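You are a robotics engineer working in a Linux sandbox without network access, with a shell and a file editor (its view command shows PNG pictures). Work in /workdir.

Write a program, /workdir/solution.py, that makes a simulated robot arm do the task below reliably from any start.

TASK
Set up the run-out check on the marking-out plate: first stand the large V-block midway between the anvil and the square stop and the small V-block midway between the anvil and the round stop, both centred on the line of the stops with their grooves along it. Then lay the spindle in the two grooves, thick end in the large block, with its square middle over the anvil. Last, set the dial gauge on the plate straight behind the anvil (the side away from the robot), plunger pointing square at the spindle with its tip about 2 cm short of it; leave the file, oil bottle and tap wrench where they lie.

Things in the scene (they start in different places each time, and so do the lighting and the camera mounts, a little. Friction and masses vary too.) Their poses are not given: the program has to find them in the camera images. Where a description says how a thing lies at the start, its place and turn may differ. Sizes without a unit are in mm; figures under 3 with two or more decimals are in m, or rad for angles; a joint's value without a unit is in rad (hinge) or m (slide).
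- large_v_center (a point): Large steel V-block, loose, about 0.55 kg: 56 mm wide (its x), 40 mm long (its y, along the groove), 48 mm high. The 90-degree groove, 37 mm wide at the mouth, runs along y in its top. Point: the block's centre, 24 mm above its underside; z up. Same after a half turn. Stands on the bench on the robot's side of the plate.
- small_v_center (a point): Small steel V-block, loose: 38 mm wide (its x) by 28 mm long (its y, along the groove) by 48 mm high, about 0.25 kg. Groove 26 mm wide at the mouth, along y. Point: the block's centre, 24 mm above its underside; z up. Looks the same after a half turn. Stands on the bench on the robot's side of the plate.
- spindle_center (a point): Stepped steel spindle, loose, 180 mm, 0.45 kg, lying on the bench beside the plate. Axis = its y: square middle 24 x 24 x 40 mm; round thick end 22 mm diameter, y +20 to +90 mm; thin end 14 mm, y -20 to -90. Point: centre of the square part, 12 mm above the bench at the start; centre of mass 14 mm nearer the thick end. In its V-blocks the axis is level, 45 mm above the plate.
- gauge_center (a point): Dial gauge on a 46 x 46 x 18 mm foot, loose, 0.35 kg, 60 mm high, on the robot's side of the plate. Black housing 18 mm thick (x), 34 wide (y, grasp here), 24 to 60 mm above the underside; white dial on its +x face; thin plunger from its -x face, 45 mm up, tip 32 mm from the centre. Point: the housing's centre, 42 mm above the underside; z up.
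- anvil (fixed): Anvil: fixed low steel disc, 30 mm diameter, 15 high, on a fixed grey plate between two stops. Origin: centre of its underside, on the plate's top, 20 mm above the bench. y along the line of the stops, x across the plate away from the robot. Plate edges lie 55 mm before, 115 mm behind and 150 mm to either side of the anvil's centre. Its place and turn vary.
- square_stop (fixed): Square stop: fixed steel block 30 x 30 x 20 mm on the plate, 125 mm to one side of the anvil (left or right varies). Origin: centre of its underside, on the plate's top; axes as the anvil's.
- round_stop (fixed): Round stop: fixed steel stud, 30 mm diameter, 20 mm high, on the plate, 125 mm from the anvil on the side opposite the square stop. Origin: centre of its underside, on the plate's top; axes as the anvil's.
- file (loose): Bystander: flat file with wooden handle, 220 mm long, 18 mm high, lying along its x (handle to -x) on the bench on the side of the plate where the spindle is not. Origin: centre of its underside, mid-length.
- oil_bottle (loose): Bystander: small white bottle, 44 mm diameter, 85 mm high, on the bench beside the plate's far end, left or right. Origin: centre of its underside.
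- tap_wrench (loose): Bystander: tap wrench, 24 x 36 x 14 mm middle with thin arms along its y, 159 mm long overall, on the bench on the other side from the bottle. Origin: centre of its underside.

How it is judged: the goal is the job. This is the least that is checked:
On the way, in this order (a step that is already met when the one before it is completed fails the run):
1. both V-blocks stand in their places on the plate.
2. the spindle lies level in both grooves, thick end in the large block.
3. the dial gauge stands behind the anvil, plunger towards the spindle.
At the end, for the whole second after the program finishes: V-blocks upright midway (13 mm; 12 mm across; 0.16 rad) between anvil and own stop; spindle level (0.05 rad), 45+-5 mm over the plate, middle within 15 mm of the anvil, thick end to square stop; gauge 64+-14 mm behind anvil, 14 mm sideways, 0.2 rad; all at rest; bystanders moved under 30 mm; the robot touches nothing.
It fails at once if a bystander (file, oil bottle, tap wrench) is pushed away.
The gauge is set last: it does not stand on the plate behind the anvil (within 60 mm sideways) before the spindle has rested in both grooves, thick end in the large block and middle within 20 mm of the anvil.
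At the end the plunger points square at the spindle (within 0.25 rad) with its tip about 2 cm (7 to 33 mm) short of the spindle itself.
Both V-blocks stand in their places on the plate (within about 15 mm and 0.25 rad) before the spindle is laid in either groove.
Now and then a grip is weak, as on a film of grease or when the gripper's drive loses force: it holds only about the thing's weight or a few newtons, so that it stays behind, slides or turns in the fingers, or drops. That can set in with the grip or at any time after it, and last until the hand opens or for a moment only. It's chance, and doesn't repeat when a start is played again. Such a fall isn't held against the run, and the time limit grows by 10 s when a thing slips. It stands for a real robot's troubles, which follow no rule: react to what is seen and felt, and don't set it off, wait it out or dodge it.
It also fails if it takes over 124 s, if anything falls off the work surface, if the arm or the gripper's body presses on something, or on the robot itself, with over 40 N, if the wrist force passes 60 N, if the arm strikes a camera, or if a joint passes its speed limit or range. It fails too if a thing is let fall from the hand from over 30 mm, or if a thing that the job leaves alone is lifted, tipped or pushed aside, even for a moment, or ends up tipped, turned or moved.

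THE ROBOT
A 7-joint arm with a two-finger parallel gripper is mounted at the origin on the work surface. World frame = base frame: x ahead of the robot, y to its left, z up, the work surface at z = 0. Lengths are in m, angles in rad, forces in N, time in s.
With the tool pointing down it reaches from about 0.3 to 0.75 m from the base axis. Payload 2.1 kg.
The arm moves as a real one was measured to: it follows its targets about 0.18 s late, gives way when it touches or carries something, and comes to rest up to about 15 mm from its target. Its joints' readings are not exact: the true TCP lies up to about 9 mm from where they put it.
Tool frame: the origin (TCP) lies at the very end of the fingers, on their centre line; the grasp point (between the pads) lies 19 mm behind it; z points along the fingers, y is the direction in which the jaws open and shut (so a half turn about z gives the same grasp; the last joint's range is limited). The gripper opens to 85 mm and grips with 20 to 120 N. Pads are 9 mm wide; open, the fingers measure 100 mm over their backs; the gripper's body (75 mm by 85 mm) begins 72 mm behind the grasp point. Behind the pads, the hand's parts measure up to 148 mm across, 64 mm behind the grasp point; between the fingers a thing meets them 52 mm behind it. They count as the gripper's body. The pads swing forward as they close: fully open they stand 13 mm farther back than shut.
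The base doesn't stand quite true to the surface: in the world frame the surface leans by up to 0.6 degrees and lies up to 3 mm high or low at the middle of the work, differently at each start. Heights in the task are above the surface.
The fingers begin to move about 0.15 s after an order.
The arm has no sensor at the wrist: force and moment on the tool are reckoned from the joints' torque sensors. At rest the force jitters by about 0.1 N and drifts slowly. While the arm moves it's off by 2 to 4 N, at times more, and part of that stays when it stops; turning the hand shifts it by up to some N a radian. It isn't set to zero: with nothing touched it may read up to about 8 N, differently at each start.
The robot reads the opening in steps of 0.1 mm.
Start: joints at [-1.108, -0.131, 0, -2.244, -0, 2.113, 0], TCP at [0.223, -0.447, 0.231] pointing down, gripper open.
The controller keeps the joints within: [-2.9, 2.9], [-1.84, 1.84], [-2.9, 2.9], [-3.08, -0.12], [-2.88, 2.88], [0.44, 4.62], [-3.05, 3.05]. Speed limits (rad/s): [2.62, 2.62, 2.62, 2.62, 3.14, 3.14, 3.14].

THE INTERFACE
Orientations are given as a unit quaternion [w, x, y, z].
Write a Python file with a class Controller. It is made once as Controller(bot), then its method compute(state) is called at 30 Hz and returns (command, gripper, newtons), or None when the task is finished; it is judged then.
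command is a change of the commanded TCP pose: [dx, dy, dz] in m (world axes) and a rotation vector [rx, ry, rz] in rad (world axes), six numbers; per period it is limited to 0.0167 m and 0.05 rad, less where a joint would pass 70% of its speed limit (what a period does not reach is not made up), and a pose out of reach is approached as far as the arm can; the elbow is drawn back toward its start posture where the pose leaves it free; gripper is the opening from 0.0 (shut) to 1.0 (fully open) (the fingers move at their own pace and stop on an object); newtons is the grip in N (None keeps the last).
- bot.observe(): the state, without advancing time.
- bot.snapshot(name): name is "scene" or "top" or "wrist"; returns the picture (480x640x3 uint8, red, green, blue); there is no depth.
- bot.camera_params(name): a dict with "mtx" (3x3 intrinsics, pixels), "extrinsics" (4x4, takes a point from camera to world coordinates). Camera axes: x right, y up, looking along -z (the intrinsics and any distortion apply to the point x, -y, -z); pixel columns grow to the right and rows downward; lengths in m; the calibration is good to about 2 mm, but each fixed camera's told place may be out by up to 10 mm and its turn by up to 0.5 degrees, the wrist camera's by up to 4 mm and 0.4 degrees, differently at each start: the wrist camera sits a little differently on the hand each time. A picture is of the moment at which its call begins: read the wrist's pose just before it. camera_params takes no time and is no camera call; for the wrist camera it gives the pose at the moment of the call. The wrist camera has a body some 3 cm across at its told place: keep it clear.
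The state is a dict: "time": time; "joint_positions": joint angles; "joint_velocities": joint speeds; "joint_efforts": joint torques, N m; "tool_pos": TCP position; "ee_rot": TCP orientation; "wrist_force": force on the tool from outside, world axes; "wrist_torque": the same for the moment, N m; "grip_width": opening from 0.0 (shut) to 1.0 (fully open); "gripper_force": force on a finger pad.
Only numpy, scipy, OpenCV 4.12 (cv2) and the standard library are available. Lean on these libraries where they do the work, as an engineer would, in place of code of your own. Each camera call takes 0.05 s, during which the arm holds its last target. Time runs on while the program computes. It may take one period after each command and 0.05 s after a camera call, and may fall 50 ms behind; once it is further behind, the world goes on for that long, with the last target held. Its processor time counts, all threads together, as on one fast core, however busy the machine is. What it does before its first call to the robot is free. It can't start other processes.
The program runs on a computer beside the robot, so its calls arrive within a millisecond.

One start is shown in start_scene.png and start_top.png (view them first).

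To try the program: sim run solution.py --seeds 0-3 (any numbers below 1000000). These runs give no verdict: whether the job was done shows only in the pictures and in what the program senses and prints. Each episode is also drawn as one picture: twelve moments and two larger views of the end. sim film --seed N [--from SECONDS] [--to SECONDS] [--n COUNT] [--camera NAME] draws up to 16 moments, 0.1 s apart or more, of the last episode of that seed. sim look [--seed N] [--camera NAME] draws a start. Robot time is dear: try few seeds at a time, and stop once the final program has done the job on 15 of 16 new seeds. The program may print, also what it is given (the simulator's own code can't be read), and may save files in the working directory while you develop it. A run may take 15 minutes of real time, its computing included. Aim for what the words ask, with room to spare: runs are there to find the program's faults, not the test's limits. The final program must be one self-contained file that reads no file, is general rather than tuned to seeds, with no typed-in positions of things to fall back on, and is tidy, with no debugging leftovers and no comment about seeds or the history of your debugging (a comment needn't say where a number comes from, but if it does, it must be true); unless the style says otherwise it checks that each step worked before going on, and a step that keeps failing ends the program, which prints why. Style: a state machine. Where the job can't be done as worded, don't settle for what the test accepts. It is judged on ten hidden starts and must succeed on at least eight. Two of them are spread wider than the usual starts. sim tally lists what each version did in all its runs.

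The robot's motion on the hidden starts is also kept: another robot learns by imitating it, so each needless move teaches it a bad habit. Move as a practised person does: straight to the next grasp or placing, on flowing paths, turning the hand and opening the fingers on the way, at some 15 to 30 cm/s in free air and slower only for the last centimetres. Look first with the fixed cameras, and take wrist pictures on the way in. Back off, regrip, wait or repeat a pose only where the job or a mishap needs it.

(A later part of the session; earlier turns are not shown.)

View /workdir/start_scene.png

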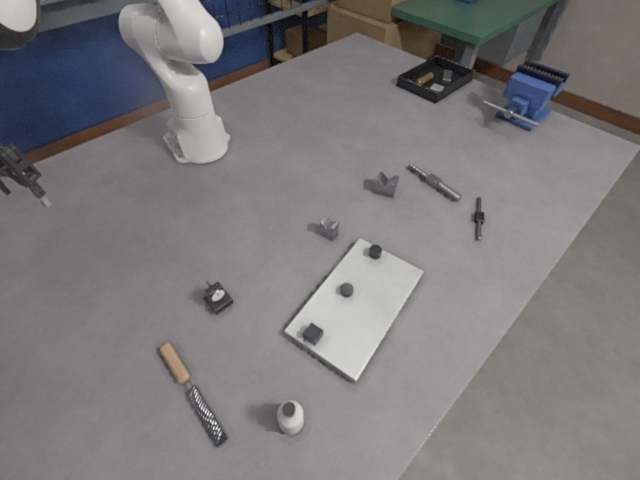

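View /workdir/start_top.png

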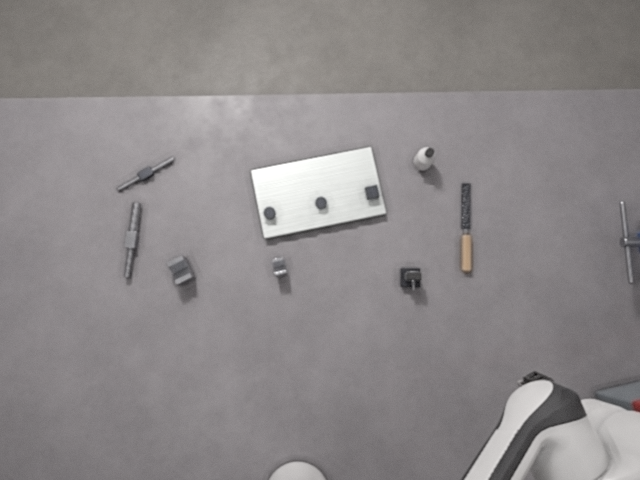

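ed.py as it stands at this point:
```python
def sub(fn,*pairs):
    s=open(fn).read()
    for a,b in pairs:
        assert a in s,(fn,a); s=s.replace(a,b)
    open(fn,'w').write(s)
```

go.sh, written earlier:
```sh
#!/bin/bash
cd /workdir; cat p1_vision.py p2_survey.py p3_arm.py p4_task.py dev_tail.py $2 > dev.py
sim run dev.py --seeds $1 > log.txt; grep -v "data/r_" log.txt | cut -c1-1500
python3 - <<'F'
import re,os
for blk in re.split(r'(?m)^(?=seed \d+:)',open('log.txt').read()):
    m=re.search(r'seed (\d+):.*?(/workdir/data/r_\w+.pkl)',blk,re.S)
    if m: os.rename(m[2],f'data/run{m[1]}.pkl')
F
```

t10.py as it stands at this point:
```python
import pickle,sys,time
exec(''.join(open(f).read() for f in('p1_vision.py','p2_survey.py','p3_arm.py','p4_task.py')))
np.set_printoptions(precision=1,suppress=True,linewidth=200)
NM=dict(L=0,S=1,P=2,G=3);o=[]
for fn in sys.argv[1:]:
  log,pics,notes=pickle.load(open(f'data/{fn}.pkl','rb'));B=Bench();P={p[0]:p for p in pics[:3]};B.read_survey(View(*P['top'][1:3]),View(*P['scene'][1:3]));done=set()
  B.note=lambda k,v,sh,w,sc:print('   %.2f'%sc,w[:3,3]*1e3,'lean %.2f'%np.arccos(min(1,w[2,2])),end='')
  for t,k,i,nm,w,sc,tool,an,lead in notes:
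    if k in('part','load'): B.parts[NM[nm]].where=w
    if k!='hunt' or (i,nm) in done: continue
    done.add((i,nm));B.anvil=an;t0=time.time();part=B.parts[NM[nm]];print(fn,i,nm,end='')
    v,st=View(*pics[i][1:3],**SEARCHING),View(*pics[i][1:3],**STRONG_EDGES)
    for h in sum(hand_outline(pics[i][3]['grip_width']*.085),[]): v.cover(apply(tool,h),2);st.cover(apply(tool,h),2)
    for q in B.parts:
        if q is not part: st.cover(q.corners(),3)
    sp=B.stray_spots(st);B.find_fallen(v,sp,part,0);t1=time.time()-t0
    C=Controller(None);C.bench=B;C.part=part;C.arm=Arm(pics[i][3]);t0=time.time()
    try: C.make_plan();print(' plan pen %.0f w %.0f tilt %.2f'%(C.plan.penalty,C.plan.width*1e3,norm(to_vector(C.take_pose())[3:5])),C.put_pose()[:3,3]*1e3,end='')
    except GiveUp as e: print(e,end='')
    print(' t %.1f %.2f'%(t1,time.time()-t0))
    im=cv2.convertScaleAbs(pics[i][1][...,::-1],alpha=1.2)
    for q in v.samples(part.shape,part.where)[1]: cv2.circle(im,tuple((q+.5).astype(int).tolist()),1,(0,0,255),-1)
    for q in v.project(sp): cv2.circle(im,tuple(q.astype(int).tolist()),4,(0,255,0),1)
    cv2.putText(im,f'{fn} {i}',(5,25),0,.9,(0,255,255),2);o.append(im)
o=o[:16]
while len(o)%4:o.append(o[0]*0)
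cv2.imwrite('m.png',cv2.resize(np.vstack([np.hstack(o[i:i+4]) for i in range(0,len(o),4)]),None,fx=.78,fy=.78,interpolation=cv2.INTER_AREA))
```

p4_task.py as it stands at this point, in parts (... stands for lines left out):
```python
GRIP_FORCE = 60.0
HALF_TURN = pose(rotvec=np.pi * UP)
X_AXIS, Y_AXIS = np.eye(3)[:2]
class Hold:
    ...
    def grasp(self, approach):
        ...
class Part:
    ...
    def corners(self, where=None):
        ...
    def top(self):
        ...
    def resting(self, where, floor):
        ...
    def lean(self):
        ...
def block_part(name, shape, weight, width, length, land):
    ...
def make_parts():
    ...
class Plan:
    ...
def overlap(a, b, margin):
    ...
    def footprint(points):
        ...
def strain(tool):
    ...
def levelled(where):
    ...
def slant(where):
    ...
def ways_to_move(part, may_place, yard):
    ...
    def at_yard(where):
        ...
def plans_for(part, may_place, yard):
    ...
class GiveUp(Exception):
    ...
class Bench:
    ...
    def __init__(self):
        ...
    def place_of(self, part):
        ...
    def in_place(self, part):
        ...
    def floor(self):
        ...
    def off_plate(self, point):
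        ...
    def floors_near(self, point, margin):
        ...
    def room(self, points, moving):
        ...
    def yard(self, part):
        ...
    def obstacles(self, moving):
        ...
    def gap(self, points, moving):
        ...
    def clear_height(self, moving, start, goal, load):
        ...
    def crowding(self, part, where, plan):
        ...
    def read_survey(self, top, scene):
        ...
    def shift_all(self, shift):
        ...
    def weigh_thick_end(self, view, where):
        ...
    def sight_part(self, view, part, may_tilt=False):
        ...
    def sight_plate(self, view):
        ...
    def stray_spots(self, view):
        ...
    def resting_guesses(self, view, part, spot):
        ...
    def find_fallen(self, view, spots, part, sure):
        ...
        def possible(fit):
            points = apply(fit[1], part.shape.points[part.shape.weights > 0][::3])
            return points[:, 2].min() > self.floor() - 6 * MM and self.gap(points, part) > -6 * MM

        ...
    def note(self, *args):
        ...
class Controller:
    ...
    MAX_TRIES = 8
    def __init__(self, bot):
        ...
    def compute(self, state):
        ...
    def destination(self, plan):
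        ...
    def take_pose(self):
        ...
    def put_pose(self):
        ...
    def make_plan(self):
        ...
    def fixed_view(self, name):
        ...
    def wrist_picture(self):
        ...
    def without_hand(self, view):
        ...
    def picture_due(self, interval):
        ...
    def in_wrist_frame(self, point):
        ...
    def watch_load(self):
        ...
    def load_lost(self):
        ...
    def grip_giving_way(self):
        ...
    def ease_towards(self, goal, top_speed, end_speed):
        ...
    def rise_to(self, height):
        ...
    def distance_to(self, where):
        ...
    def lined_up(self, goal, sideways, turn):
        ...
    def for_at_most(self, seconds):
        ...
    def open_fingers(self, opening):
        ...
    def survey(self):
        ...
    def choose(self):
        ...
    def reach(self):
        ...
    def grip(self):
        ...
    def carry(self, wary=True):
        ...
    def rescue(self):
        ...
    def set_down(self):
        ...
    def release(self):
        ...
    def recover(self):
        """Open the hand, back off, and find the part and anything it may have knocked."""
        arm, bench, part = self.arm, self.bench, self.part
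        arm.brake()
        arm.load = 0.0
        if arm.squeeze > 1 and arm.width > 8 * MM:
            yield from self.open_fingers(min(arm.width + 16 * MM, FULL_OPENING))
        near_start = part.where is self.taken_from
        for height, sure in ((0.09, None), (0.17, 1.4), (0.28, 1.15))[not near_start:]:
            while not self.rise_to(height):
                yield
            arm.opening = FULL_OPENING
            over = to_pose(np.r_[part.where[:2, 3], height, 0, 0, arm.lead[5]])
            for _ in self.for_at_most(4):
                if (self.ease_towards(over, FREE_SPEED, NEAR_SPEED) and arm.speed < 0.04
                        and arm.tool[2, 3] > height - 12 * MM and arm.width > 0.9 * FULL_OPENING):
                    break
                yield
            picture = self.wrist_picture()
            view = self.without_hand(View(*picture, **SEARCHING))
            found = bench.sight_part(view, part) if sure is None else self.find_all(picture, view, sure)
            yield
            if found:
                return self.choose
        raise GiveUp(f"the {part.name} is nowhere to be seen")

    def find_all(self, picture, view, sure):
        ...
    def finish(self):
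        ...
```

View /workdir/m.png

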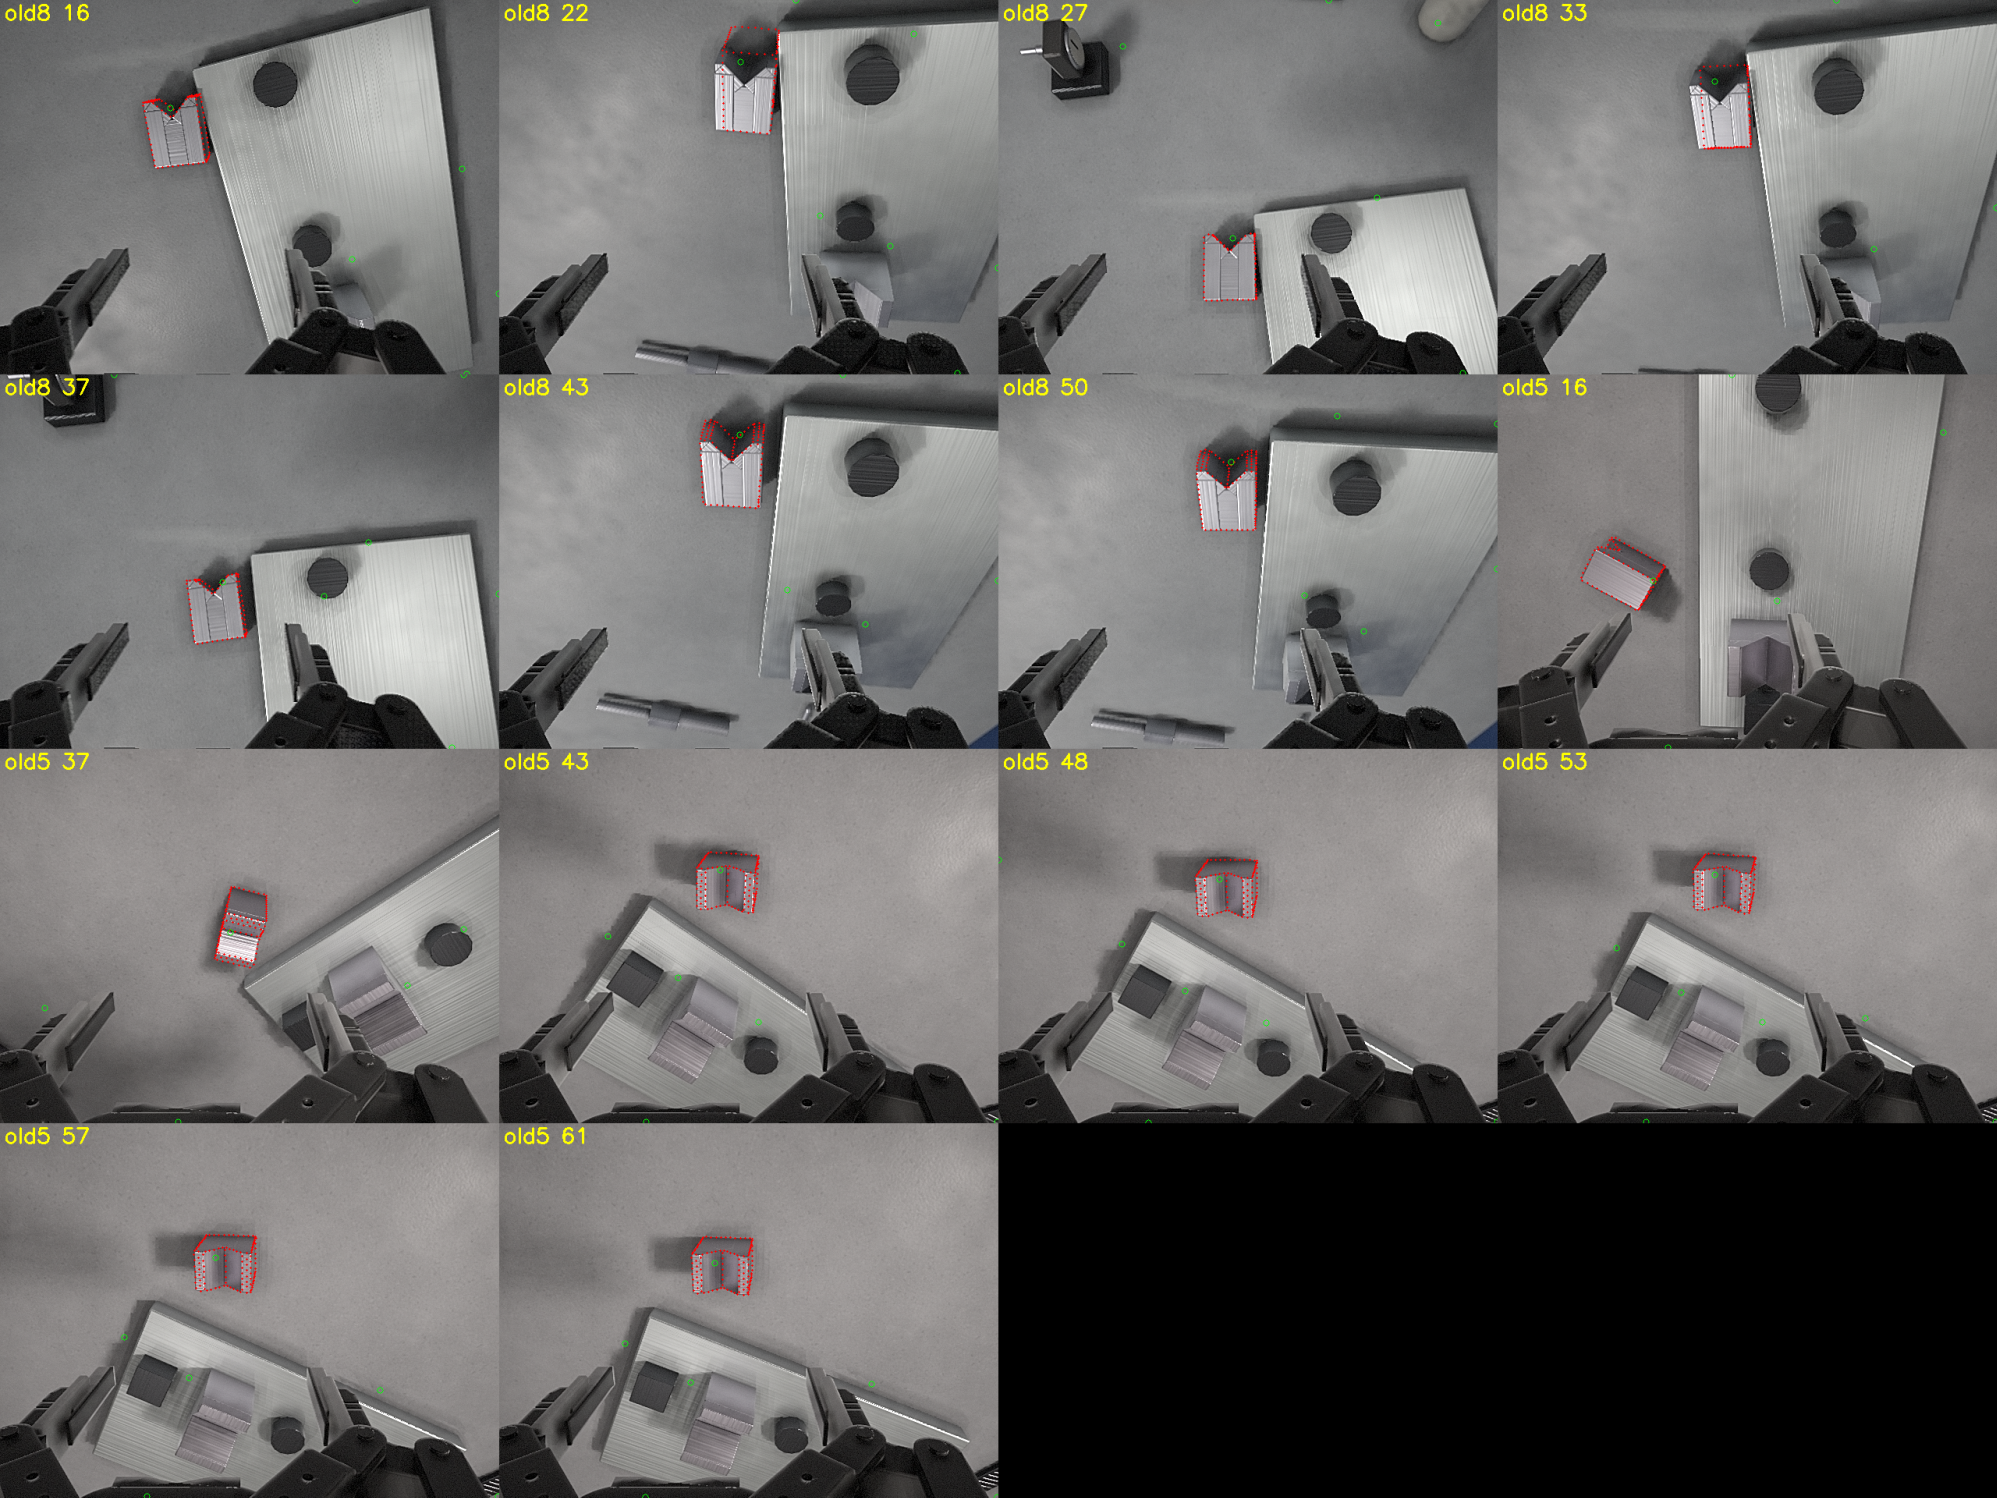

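```bash
cd /workdir; python3 - <<'E'
from ed import sub
sub('p4_task.py',("""            return points[:, 2].min() > self.floor() - 6 * MM and self.gap(points, part) > -6 * MM
""","""            lift = points[:, 2].min() - self.floor()
            supported = lift < 6 * MM or self.off_plate(fit[1][:3, 3]) < 0
            return supported and lift > -6 * MM and self.gap(points, part) > -6 * MM
"""),("and arm.tool[2, 3] > height - 12 * MM and arm.width","and arm.tool[2, 3] > height - 12 * MM and self.lined_up(over, 0.02, 0.1)\n                        and arm.width"),
("((0.09, None), (0.17, 1.4), (0.28, 1.15))","((0.09, None), (0.16, 1.3), (0.27, 1.1))"))
E
./go.sh 5-8 drop.py
```

```text
seed 5: ran (85.28 s, 4.23 s of it while the program computed)
  peaks (forces smoothed over 0.04 s; joint_speed as a share of its limit): {'wrist_N': 13.79, 'joint_speed': 0.55}
    survey@0.0 reach:la0@1.8 grip@4.8 carry@5.2 set_down@6.7 release@8.1 reach:sm0@8.6 grip@10.5 carry@10.9 [DROP small V-block 0.22] recover@12.5 reach:sm14@14.4 grip@16.5 carry@16.9 set_down*@17.5 release@19.3 reach:sm14@19.7 grip@22.3 carry@22.7 set_down*@24.3 release@26.0 reach:sm14@26.4 grip@28.7 carry@29.1 set_down*@30.5 release@31.4 reach:sm14@31.8 grip@34.4 carry@34.8 set_down*@36.0 release@38.2 recover@38.5 reach:la0@42.7 grip@45.2 carry@45.6 set_down@45.9 release@46.8 reach:sm0@47.3 grip@49.7 carry@50.2 set_down*@52.9 release@54.3 reach:sm0@54.7 grip@57.4 carry@57.9 set_down@60.3 release@61.7 reach:sp0@62.3 grip@65.5 carry@65.9 [DROP spindle 0.60] recover@68.3 reach:sp0@70.1 grip@72.1 carry@72.5 set_down@74.0 release@75.4 reach:di0@75.8 grip@78.7 carry@79.1 set_down@81.3 release@82.8 finish@83.3 The run-out check is set up.
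    
    large V-block True 2 [  3.1 -64.4  23. ] -3.103; small V-block True 7 [ 1.5 61.2 24.6] -3.13; spindle True 2 [ 1.1  0.1 43. ] -3.128; dial gauge True 1 [66.  -0.5 39.2] -0.007; 
seed 6: ran (61.86 s, 5.88 s of it while the program computed)
  peaks (forces smoothed over 0.04 s; joint_speed as a share of its limit): {'wrist_N': 11.08, 'joint_speed': 0.46}
    survey@0.0 reach:la0@1.8 grip@4.6 carry@5.1 [DROP large V-block 0.33] recover@6.6 reach:la14@11.0 grip@13.1 carry@13.5 set_down*@15.0 release@16.2 reach:la0@16.6 grip@19.3 carry@19.8 set_down*@22.5 release@23.6 recover@24.0 reach:la0@26.8 grip@28.4 carry@28.8 set_down@31.0 release@32.2 reach:sm0@32.7 grip@34.9 carry@35.4 set_down@37.1 release@38.4 reach:sp0@38.9 grip@41.9 carry@42.3 set_down@44.7 release@46.1 reach:di0@46.6 grip@48.8 carry@49.2 release@49.5 grip@49.8 carry@50.3 [DROP dial gauge 0.72] set_down@52.1 recover@52.4 reach:di0@55.4 grip@56.7 carry@57.2 set_down@57.8 release@59.4 finish@59.8 The run-out check is set up.
    
    large V-block True 4 [ -0.4 -64.8  26.3] -3.121; small V-block True 1 [-2.9 60.8 20.5] 0.022; spindle True 1 [-3.8  0.9 39.4] 3.127; dial gauge True 3 [61.5  4.2 41.7] 0.031; 
seed 7: ran (48.21 s, 3.71 s of it while the program computed)
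  peaks (forces smoothed over 0.04 s; joint_speed as a share of its limit): {'wrist_N': 15.73, 'joint_speed': 0.5}
    survey@0.0 reach:la0@1.8 grip@5.3 carry@5.7 [DROP large V-block 0.65] set_down@7.1 recover@7.4 reach:la0@9.6 grip@11.1 carry@11.5 set_down@12.0 release@13.1 reach:sm0@13.6 grip@16.3 carry@16.8 set_down@18.3 release@19.7 reach:sp0@20.2 grip@22.9 carry@23.3 [DROP spindle 0.57] recover@25.6 reach:sm0@28.1 grip@29.7 carry@30.1 set_down@30.8 release@32.3 reach:sp0@32.8 grip@34.9 carry@35.3 set_down@36.9 release@38.3 reach:di0@38.7 grip@41.3 carry@41.7 set_down@44.1 release@45.7 finish@46.2 The run-out check is set up.
    
    large V-block True 2 [-1.5 66.6 30.7] -3.137; small V-block True 2 [ -1.5 -59.8  23. ] -3.123; spindle True 2 [-2.6  1.  41.9] 0.014; dial gauge True 1 [65.6  1.1 37.2] 0.013; 
seed 8: ran (60.5 s, 3.43 s of it while the program computed)
  peaks (forces smoothed over 0.04 s; joint_speed as a share of its limit): {'wrist_N': 10.36, 'joint_speed': 0.58}
    survey@0.0 reach:la0@1.6 grip@4.3 carry@4.8 set_down@6.2 release@7.4 reach:sm0@7.9 grip@10.1 carry@10.5 [DROP small V-block 0.16] recover@11.8 reach:sm0@14.1 grip@17.0 carry@17.4 set_down*@19.9 release@21.4 recover@21.7 reach:sm0@24.3 grip@26.6 carry@27.1 set_down*@29.8 release@31.1 reach:sm0@31.4 grip@34.6 carry@35.0 set_down@37.0 release@38.3 reach:sp0@38.8 grip@41.5 carry@42.0 [DROP spindle 0.60] set_down@44.0 recover@44.1 reach:sp0@45.9 grip@47.6 carry@48.1 set_down@49.3 release@50.4 reach:di0@50.8 grip@53.5 carry@54.0 set_down@56.5 release@58.0 finish@58.5 The run-out check is set up.
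    
    large V-block True 1 [  3.  -67.5  23. ] 0.027; small V-block True 4 [ 7.5 62.3 23.7] 3.111; spindle True 2 [ 5.3  1.3 51.5] 3.104; dial gauge True 1 [73.3  2.  36.8] 0.025; 
seed 5 drawn, picture: /workdir/pics/film_48_5.png
seed 6 drawn, picture: /workdir/pics/film_48_6.png
seed 7 drawn, picture: /workdir/pics/film_48_7.png
seed 8 drawn, picture: /workdir/pics/film_48_8.png
4 run
```

```bash
cd /workdir; wc -l p*.py; cat p1_vision.py p2_survey.py
```

```bash
cd /workdir; cat p3_arm.py; cat go.sh dev_tail.py drop.py
```

```bash
cd /workdir; sed -n 1,420p p4_task.py
```

```bash
cd /workdir; sed -n '421,$p' p4_task.py
```

```text
  339 p1_vision.py
  144 p2_survey.py
  160 p3_arm.py
  804 p4_task.py
   10 pack.py
 1457 total
"""Set up a run-out check: two V-blocks, then the spindle, then the dial gauge.

The parts are found by matching their edge models to the pictures: first in the
fixed cameras, then closely in the wrist camera on the way in.  A state machine
picks and places them one by one and checks every grip and every placing.
Poses are 4x4 matrices; lengths are in metres unless they are marked as MM.
"""
import itertools
from collections import deque
from dataclasses import dataclass

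import cv2
import numpy as np
from scipy.spatial import ConvexHull
from scipy.spatial.distance import cdist
from scipy.spatial.transform import Rotation

cv2.setNumThreads(1)

inv, norm = np.linalg.inv, np.linalg.norm

MM = 1e-3
UP = np.array([0.0, 0.0, 1.0])


# ---------------------------------------------------------------- poses

def pose(xyz=(0, 0, 0), rotvec=(0, 0, 0)):
    matrix = np.eye(4)
    matrix[:3, :3] = cv2.Rodrigues(np.array(rotvec, float))[0]
    matrix[:3, 3] = xyz
    return matrix


def nudged(matrix, shift=(0, 0, 0), rotvec=(0, 0, 0)):
    """The pose turned about its own origin and shifted, both in world axes."""
    result = pose(matrix[:3, 3] + shift, rotvec)
    result[:3, :3] = result[:3, :3] @ matrix[:3, :3]
    return result


def difference(a, b):
    """The shift and the turn, six numbers, that nudge pose b onto pose a."""
    turn = Rotation.from_matrix(a[:3, :3] @ b[:3, :3].T).as_rotvec()
    return np.r_[a[:3, 3] - b[:3, 3], turn]


def apply(matrix, points):
    return points @ matrix[:3, :3].T + matrix[:3, 3]


def yaw_of(matrix):
    return np.arctan2(matrix[1, 0], matrix[0, 0])


def wrap(angle, period=2 * np.pi):
    return (angle + period / 2) % period - period / 2


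# ---------------------------------------------------------------- shapes

# How a picture should look at a point, as weights on its busyness, tone and relief.
ANY, PLAIN, DARK, BRIGHT, RIDGE, VALLEY = np.array(
    [(0, 0, 0), (-1, 0, 0), (0, -1, 0), (0, 1, 0), (0, 0, 1), (0, 0, -1)], float)


@dataclass
class Prism:
    """An outline (mm, the two other axes in cyclic order) drawn out along an axis."""
    outline: np.ndarray
    axis: int
    span: tuple
    weight: float = 1.0
    rounded: bool = False
    shiny: bool = False     # seen as a bright ridge between dark flanks, not as an outline

    def ends(self):
        return [np.roll(np.c_[np.full(len(self.outline), end), self.outline], self.axis, 1) * MM
                for end in self.span]

    def lines(self):
        """Yields start, end, edge weight, look, and the faces between which it is an outline."""
        low, high = self.ends()
        faces = np.cross(np.roll(low, -1, 0) - low, high - low) * self.rounded
        always = np.zeros((2, 3))
        for i in range(len(low)):
            yield low[i - 1], low[i], self.weight, ANY, always
            yield high[i - 1], high[i], self.weight, ANY, always
            side = (0.3 * self.weight, 0.7 * VALLEY) if self.shiny else (self.weight, ANY)
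            yield low[i], high[i], *side, faces[[i - 1, i]]
        if self.shiny:
            yield low.mean(0), high.mean(0), 0.0, RIDGE, always


def box(x, y, z, weight=1.0):
    corners = [(x[0], y[0]), (x[1], y[0]), (x[1], y[1]), (x[0], y[1])]
    return Prism(np.array(corners), 2, z, weight)


def cylinder(axis, span, diameter, centre=(0, 0), shiny=False):
    angles = np.linspace(0, 2 * np.pi, 12, endpoint=False)
    ring = np.c_[np.cos(angles), np.sin(angles)] * diameter / 2 + centre
    return Prism(ring, axis, span, rounded=True, shiny=shiny)


def lattice(xs, ys, zs):
    return np.stack(np.meshgrid(xs, ys, zs), -1).reshape(-1, 3) * MM


class Shape:
    """Sample points of a thing, and the convex solids that may hide them.

    Most points lie along the edges of the prisms; marks add points on the faces.
    """

    def __init__(self, prisms, solids=None, marks=(), spacing=4 * MM):
        samples = [(point, np.zeros(3), 0.0, look, np.zeros((2, 3)))
                   for points, look in marks for point in points]
        for prism in prisms:
            for start, end, weight, look, flanks in prism.lines():
                length = norm(end - start)
                count = max(1, round(length / spacing))
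                samples += [(start + (end - start) * (k + 0.5) / count, (end - start) / length,
                             weight * length / (count * spacing), look, flanks)
                            for k in range(count)]
        self.points, self.tangents, self.weights, self.looks, self.flanks = map(
            np.array, zip(*samples))
        self.corners = np.vstack([np.vstack(prism.ends()) for prism in prisms])
        hulls = [np.unique(ConvexHull(np.vstack(solid.ends())).equations.round(7), axis=0)
                 for solid in solids or prisms]
        self.planes = np.vstack(hulls)
        self.first_planes = np.cumsum([0] + [len(hull) for hull in hulls[:-1]])
        self.depths = self.points @ self.planes[:, :3].T + self.planes[:, 3] + 0.1 * MM
        on_axis = (self.weights == 0) & self.tangents.any(1)
        self.depths[on_axis] = 1.0      # a rod does not hide its own axis

    def visible(self, eye):
        """Indices of the points seen from an eye given in the shape's frame."""
        rays = eye - self.points
        index = np.flatnonzero((self.flanks @ rays[:, :, None]).prod(1) <= 0)
        rate = rays[index] @ self.planes[:, :3].T + 1e-12
        crossing = -self.depths[index] / rate
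        enter = np.maximum.reduceat(np.where(rate < 0, crossing, 0), self.first_planes, 1)
        leave = np.minimum.reduceat(np.where(rate > 0, crossing, 1), self.first_planes, 1)
        return index[~(np.maximum(enter, 0) < leave).any(1)]

    def gap(self, points):
        """Roughly how far the nearest of some points (shape's frame) lies outside the solids."""
        outside = points @ self.planes[:, :3].T + self.planes[:, 3]
        return np.maximum.reduceat(outside, self.first_planes, 1).min()


def v_block(width, length, mouth):
    def profile(*points):
        return Prism(np.array(points, float), 1, (-length / 2, length / 2))
    root = (24 - mouth / 2, 0)
    right = [(-24, width / 2), (24, width / 2), (24, mouth / 2)]
    left = [(z, -x) for z, x in right]
    land, along = (width + mouth) / 4, np.linspace(-0.35, 0.35, 6) * length
    return Shape([profile(*right, root, *left[::-1])],
                 [profile(*half, root, (-24, 0)) for half in (left, right)],
                 marks=[(lattice((-land, land), along, 24), length / 40 * RIDGE)])


def plate_shape(square_side):
    """The plate in the anvil's frame, with the square stop on the given side (+1 or -1)."""
    y = 125 * square_side
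    spread = np.array([-8, 0, 8])
    return Shape([box((-55, 115), (-150, 150), (-20, 0), 0.4), cylinder(2, (0, 15), 30),
                  box((-15, 15), (y - 15, y + 15), (0, 20)), cylinder(2, (0, 20), 30, (0, -y))],
                 marks=[(lattice(spread, spread + centre, top), DARK)
                        for centre, top in ((0, 15), (y, 20), (-y, 20))], spacing=5 * MM)


LARGE_BLOCK = v_block(56, 40, 37)
SMALL_BLOCK = v_block(38, 28, 26)
SPINDLE = Shape(
    [box((-12, 12), (-20, 20), (-12, 12), 2), cylinder(1, (20, 90), 22, shiny=True),
     cylinder(1, (-90, -20), 14, shiny=True)],
    marks=[(lattice((-5, 0, 5), range(-12, 13, 6), 12), 2 * PLAIN),
           (lattice((-8, 8), range(-16, 17, 8), 12), 2 * RIDGE),
           (lattice((-8, 0, 8), (-118, -110, 110, 118), 0), 2 * PLAIN),
           (lattice((-42, 42), range(-75, 76, 15), -12), PLAIN)])
SPINDLE_OUTLINE = Shape([box((-12, 12), (-20, 20), (-12, 12), 1.5), cylinder(1, (20, 90), 22),
                         cylinder(1, (-90, -20), 14)], spacing=2.5 * MM)
GAUGE = Shape(      # its rounded edges make it look a little smaller than it is
    [box((-22.6, 22.6), (-22.6, 22.6), (-42, -24)), box((-8.6, 8.6), (-16.6, 16.6), (-18, 17.6)),
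     cylinder(0, (9, 12), 30), cylinder(0, (-32, -9), 6, (0, 3))],
    marks=[(lattice((-18, -9, 0, 9, 18), (-18, 18), -24), 2 * DARK),
           (lattice((-18, 18), (-9, 9), -24), 2 * DARK),
           (lattice((-4, 4), (-10, 0, 10), 18), 2 * DARK),
           (lattice(range(-28, -11, 4), 0, 6), 3 * BRIGHT),
           (lattice(12, (-6, 0, 6), (-6, 0, 6)), 2 * BRIGHT)])
BOTTLE = Shape([cylinder(2, (0, 58), 44), cylinder(2, (68, 85), 20)],
               marks=[(lattice((-4, 0, 4), (-4, 0, 4), 85), 3 * DARK)])
OPEN_PADS = Shape([box((-4.5, 4.5), (y - 0.05, y + 0.05), (-54, -13)) for y in (-43.3, 43.3)],
                  marks=[(lattice(0, (-43.2, 43.2), range(-46, -14, 3)), DARK)], spacing=2 * MM)
PLATES = {side: plate_shape(side) for side in (1, -1)}


# ---------------------------------------------------------------- vision

MIN_POINTS = 20
FLAT = (10 * MM, 10 * MM, 0, 0, 0, 0.2)
# Settings for wrist pictures; the plate's brushed grain does not count among strong edges.
CLOSE_UP = {"blur": 1.2, "grain": 11, "least_share": 0.5}
SEARCHING = {"blur": 1.2, "grain": 9, "least_share": 0.8, "faint": 0.02}
STRONG_EDGES = {"blur": 2, "least_share": 0.5, "faint": 0.05}


def turned(where, angles, axis=UP):
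    return [nudged(where, rotvec=angle * axis) for angle in angles]


class View:
    """One picture and its camera, prepared for matching shapes."""

    def __init__(self, image, params, blur=0.7, grain=3, least_share=0.9, faint=0.012):
        self.least_share = least_share
        self.camera = np.array(params["extrinsics"]) @ np.diag([1.0, -1.0, -1.0, 1.0])
        self.mtx = np.array(params["mtx"])
        self.grey = cv2.cvtColor(image, cv2.COLOR_RGB2GRAY)
        self.level = cv2.log(cv2.GaussianBlur(self.grey.astype(np.float32), (0, 0), blur) + 20)
        gx = cv2.Sobel(self.level, -1, 1, 0, scale=1 / 8)
        gy = cv2.Sobel(self.level, -1, 0, 1, scale=1 / 8)
        # Doubled angles make an edge count whichever side is brighter; scaling by the
        # strongest neighbour makes faint edges count nearly as much as strong ones.
        energy = gx * gx + gy * gy
        scale = 1 / (cv2.dilate(energy, np.ones((3, 3), np.uint8)) + (faint / blur) ** 2)
        self.busy = energy * scale
        around = cv2.medianBlur(np.ascontiguousarray(self.grey[::8, ::8]), 15).astype(np.float32)
        tone = 1.8 * (self.level - cv2.resize(cv2.log(around + 20), self.grey.shape[::-1]))
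        relief = self.level - cv2.blur(self.level, (3 * grain,) * 2)
        relief /= cv2.sqrt(cv2.blur(relief * relief, (5 * grain,) * 2) + 0.02 ** 2)
        self._directions = (gx * gx - gy * gy) * scale, 2 * gx * gy * scale
        self._features = {0: cv2.merge([*self._directions, self.busy,
                                        np.clip(tone, -1, 1), np.clip(relief, -1, 1)])}
        self.free = np.ones(self.grey.shape, np.uint8)

    def project(self, points):
        local = (points - self.camera[:3, 3]) @ self.camera[:3, :3]
        return (local @ self.mtx.T)[..., :2] / np.maximum(local[..., 2:], 0.01)

    def on_plane(self, pixels, height):
        rays = np.c_[pixels, np.ones(len(pixels))] @ inv(self.mtx).T @ self.camera[:3, :3].T
        return self.camera[:3, 3] + rays * (height - self.camera[2, 3]) / rays[:, 2:]

    def pixel_size(self, point):
        return (point - self.camera[:3, 3]) @ self.camera[:3, 2] / self.mtx[0, 0]

    def cover(self, points, margin=6):
        """Leave out the part of the picture taken up by something in front."""
        hull = cv2.convexHull(self.project(points).astype(np.int32))
        cv2.fillConvexPoly(self.free, hull, 0)
        cv2.polylines(self.free, [hull], True, 0, 2 * margin)

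    def samples(self, shape, where):
        """The shape's points in sight: places, pixels, edge normals and feature weights."""
        index = shape.visible(apply(inv(where), self.camera[:3, 3]))
        points = apply(where, shape.points[index])
        pixels = self.project(points)
        along = self.project(points + MM * shape.tangents[index] @ where[:3, :3].T) - pixels
        length = norm(along, axis=1) + 1e-9
        normals = along[:, ::-1] * (1, -1) / length[:, None]
        weights = shape.weights[index] * np.minimum(length * self.pixel_size(where[:3, 3]) / MM, 1)
        nx, ny = normals.T
        wanted = np.c_[weights * (nx * nx - ny * ny), weights * 2 * nx * ny, shape.looks[index]]
        keep = self.in_sight(points)
        # A shape that is mostly out of sight must not score well on what little is left.
        wanted /= max(weights[keep].sum(), self.least_share * weights.sum(), 1e-9)
        return points[keep], pixels[keep], normals[keep], wanted[keep].astype(np.float32)

    def in_sight(self, points):
        column, row = np.clip(self.project(points), 0, (639, 479)).astype(int).T
        return (self.free[row, column] > 0) & (column % 639 > 0) & (row % 479 > 0)

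    def edge_normal(self, point):
        """The level direction across the prevailing edges around a point."""
        pixel = self.project(point)
        cos2, sin2 = (cv2.getRectSubPix(channel, (21, 21), tuple(pixel)).sum()
                      for channel in self._directions)
        angle = np.arctan2(sin2, cos2) / 2
        return self.on_plane(np.array([pixel + (np.cos(angle), np.sin(angle))]), point[2])[0] - point

    def response(self, trials, wanted, blur=0):
        """How well the picture suits each point at each of its trial pixels."""
        if blur not in self._features:
            self._features[blur] = cv2.blur(self._features[0], (2 * blur + 1,) * 2)
        found = cv2.remap(self._features[blur], trials.astype(np.float32), None, cv2.INTER_LINEAR)
        return (found @ wanted[:, :, None])[..., 0]

    def score(self, shape, where):
        _, pixels, normals, wanted = self.samples(shape, where)
        if len(pixels) < MIN_POINTS:
            return 0.0
        trials = pixels[:, None] + normals[:, None] * np.array([-0.7, 0, 0.7])[:, None]
        return float(self.response(trials, wanted).max(1).sum())

    def search(self, shape, guesses, reach, step, axes=np.eye(3)[:2], stride=1):
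        """Slide each guessed pose over a grid; returns (score, pose) pairs, best first."""
        ticks = np.arange(-round(reach / step), round(reach / step) + 1) * step
        grid = np.stack(np.meshgrid(ticks, ticks), -1).reshape(-1, 2)
        blur = int(np.clip(0.6 * step / self.pixel_size(guesses[0][:3, 3]), 0, 3))
        results = []
        for guess in guesses:
            points, pixels, _, wanted = self.samples(shape, guess)
            if len(points) < MIN_POINTS:
                results.append((0.0, guess))
                continue
            points, pixels, wanted = points[::stride], pixels[::stride], wanted[::stride] * stride
            slopes = (self.project(points[:, None] + MM * axes) - pixels[:, None]) / MM
            trials = grid.astype(np.float32) @ slopes.astype(np.float32)
            trials += pixels[:, None].astype(np.float32)
            scores = self.response(trials, wanted, blur).sum(0)
            best = scores.argmax()
            results.append((float(scores[best]), nudged(guess, grid[best] @ axes)))
        return sorted(results, key=lambda result: -result[0])

    def refine(self, shape, where, leeway, axes=np.eye(3), windows=(3, 2, 1.5, 1.5)):
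        """Pull the shape's edges onto the picture's; leeway is the doubt in shifts and turns."""
        moves = np.kron(np.eye(2), axes) * np.array(leeway)[:, None]
        total = np.zeros(6)
        for window in windows:
            points, pixels, normals, wanted = self.samples(shape, where)
            if len(points) < MIN_POINTS:
                break
            offsets = np.linspace(-2.5, 2.5, 21) * window
            fit = self.response(pixels[:, None] + normals[:, None] * offsets[:, None], wanted)
            fit = np.maximum(fit, 0) * np.exp(-0.5 * (offsets / window) ** 2)
            near = fit * (abs(offsets - offsets[fit.argmax(1), None]) < 1.6)
            error = near @ offsets / (near.sum(1) + 1e-9)
            motion = moves[:, :3] + np.cross(moves[:, 3:], (points - where[:3, 3])[:, None])
            shifts = (self.project(points[:, None] + 0.01 * motion) - pixels[:, None]) / 0.01
            jacobian = (shifts * normals[:, None]).sum(2)
            weighted = 40 * jacobian.T * fit.max(1)
            change = np.linalg.solve(weighted @ jacobian + np.eye(6), weighted @ error - total)
            total += change
            where = nudged(where, *np.split(change @ moves, 2))
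        return self.score(shape, where), where


def best(fits):
    return max(fits, key=lambda fit: fit[0])


def leading(fits, count):
    return sorted(fits, key=lambda fit: -fit[0])[:count]


def thick_end_vote(view, where):
    """Positive if the spindle's +y end looks the thicker one.

    Both ends are shaded alike, so their cross profiles agree when each is
    scaled by its true radius.
    """
    across = np.cross((0, 1, 0), apply(inv(where), view.camera[:3, 3]))
    across *= MM / norm(across)

    def profile(end, radius):
        line = lattice(0, end * np.arange(28, 84, 2), 0)
        line = line[view.in_sight(apply(where, line))]
        if len(line) < 8:
            return None
        points = apply(where, line + np.linspace(-1.15, 1.15, 25)[:, None, None] * radius * across)
        return cv2.remap(view.level, view.project(points).astype(np.float32), None,
                         cv2.INTER_LINEAR).mean(1)

    profiles = [profile(1, 11), profile(-1, 7), profile(1, 7), profile(-1, 11)]
    if any(one is None for one in profiles):
        return 0.0
    agreement = np.corrcoef(profiles)
    return agreement[0, 1] - agreement[2, 3]


# ---------------------------------------------------------------- the first look

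PLATE_TOP = 20 * MM
WORK_AREA = np.array([(0.22, -0.58), (0.84, 0.58)])


def peaks(view, strength, height, count):
    """World places of the highest local maxima of a map, within the work area."""
    rows, columns = np.nonzero(strength >= cv2.dilate(strength, np.ones((15, 15), np.uint8)))
    places = view.on_plane(np.c_[columns, rows], height)
    inside = ((places[:, :2] > WORK_AREA[0]) & (places[:, :2] < WORK_AREA[1])).all(1)
    values = strength[rows, columns] * inside * view.free[rows, columns]
    order = np.argsort(-values)[:count]
    return places[order[values[order] > 0.1 * values.max()]]


def busy_spots(view, height, count):
    """Places where the picture has many edges, as it has on any loose thing."""
    middle = view.on_plane(np.array([(320, 240)]), height)[0]
    spread = 17 * MM / view.pixel_size(middle)
    return peaks(view, cv2.GaussianBlur(view.busy * view.free, (0, 0), spread), height, count)


def find_plate(top, scene):
    """The anvil's pose and the square stop's side; aligns the scene camera with the top one."""
    disc = cv2.getStructuringElement(cv2.MORPH_ELLIPSE, (21, 21))
    dark = cv2.morphologyEx(top.grey, cv2.MORPH_BLACKHAT, disc).astype(np.float32)
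    spots = peaks(top, cv2.GaussianBlur(dark, (0, 0), 3), PLATE_TOP + 15 * MM, 24)
    fits = []
    for a, b in itertools.permutations(spots, 2):
        middle, line = (a + b) / 2, b - a
        if (line[1] > 0 and abs(norm(line) - 250 * MM) < 15 * MM
                and norm(spots - middle, axis=1).min() < 12 * MM):
            guess = pose((*middle[:2], PLATE_TOP), UP * np.arctan2(-line[0], line[1]))
            _, guess = top.search(PLATES[1], turned(guess, (-0.02, 0, 0.02)), 6 * MM, 2 * MM)[0]
            fits.append(top.refine(PLATES[1], guess, FLAT, windows=(1.5, 1, 1)))
    if not fits:
        return None, None
    _, anvil = best(fits)
    _, seen = scene.search(PLATES[1], turned(anvil, (-0.015, 0, 0.015)), 36 * MM, 3 * MM)[0]
    _, seen = scene.refine(PLATES[1], seen, FLAT, windows=(1.5, 1, 1))
    scene.camera = anvil @ inv(seen) @ scene.camera
    return anvil, max(PLATES, key=lambda side: sum(
        view.score(PLATES[side], anvil) for view in (top, scene)))


def rod_guesses(view, spot):
    """Spindle poses along the direction of the edges around a spot."""
    normal = view.edge_normal(spot)
    base = pose(spot, UP * np.arctan2(normal[1], normal[0]))
    return [guess for slide in (-50 * MM, 0, 50 * MM)
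            for guess in turned(base @ pose((0, slide, 0)), (-0.08, 0, 0.08))]


def candidates(top, scene, shape, guesses):
    """Poses near the groups of guesses that fit the top view, scored in both views."""
    coarse = [fit for group in guesses
              for fit in top.search(shape, group, 30 * MM, 3 * MM, stride=2)[:4]]
    fits = []
    for _, where in leading(coarse, 16):
        score, where = top.refine(shape, where, FLAT, windows=(1, 0.8, 0.8))
        _, near = scene.search(shape, [where], 9 * MM, 1.5 * MM)[0]
        second, _ = scene.refine(shape, near, (3 * MM, 3 * MM, 0, 0, 0, 0.04), windows=(1, 0.8))
        fits.append(((score + second) / 2, where))
    return fits


def best_apart(choices):
    """One fit from each list: the best set in which no two things share a place."""
    def total(fits):
        clashes = sum(norm((a - b)[:2, 3]) < 42 * MM
                      for (_, a), (_, b) in itertools.combinations(fits, 2))
        return sum(score for score, _ in fits) - clashes
    return max(itertools.product(*choices), key=total)


def try_leaning(view, shape, fits, leeway):
    """Fits that tilt and rise from the given ones, for a thing that leans on another."""
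    leans = [angle * axis for angle in (0.22, -0.22) for axis, free in zip(np.eye(3), leeway[3:5]) if free]
    for count in (6, 4, 3):
        fits = leading(fits, count)
        for _, where in list(fits):
            variants = [nudged(where @ pose(rotvec=lean), lift * UP)
                        for lean in leans for lift in (0, 9 * MM)]
            fits += [view.refine(shape, guess, leeway, where[:3, :3].T)
                     for _, guess in view.search(shape, variants, 12 * MM, 2 * MM)[:3]]
    return fits


def fit_in_hand(view, shape, tool, held):
    """The scored pose of a thing in the fingers: as it was held, and as it may have slipped."""
    axes = tool[:3, :3].T
    twists = turned(tool @ held, (-0.025, 0, 0.025), axes[2])
    _, near = view.search(shape, twists, 3 * MM, MM, axes[:2])[0]
    steady = view.refine(shape, near, (2 * MM, 2 * MM, 1.5 * MM, 0, 0, 0.02), axes)
    swings = [nudged(tool, 10 * MM * axes[2], angle * axes[1]) @ inv(tool) @ steady[1]
              for angle in np.arange(-5, 6) * 0.12]
    fits = view.search(shape, swings, 16 * MM, 2 * MM, axes[[0, 2]], stride=2)[:2]
    return steady, best(view.refine(shape, where, (5 * MM, MM, 5 * MM, 0, 0.1, 0), axes)
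                        for _, where in fits)


def camera_error(view, tool):
    """The shift, in the tool frame, by which the wrist camera misplaces the open pads."""
    axes = tool[:3, :3].T
    heights = [nudged(tool, lift * UP) for lift in (-3 * MM, 0, 3 * MM)]
    score, seen = best(view.refine(OPEN_PADS, where, (2 * MM, 2 * MM, 2 * MM, 0, 0, 0), axes)
                       for _, where in view.search(OPEN_PADS, heights, 6 * MM, 0.5 * MM, axes[:2]))
    return (inv(tool) @ seen)[:3, 3] * (score > 0.6)
```

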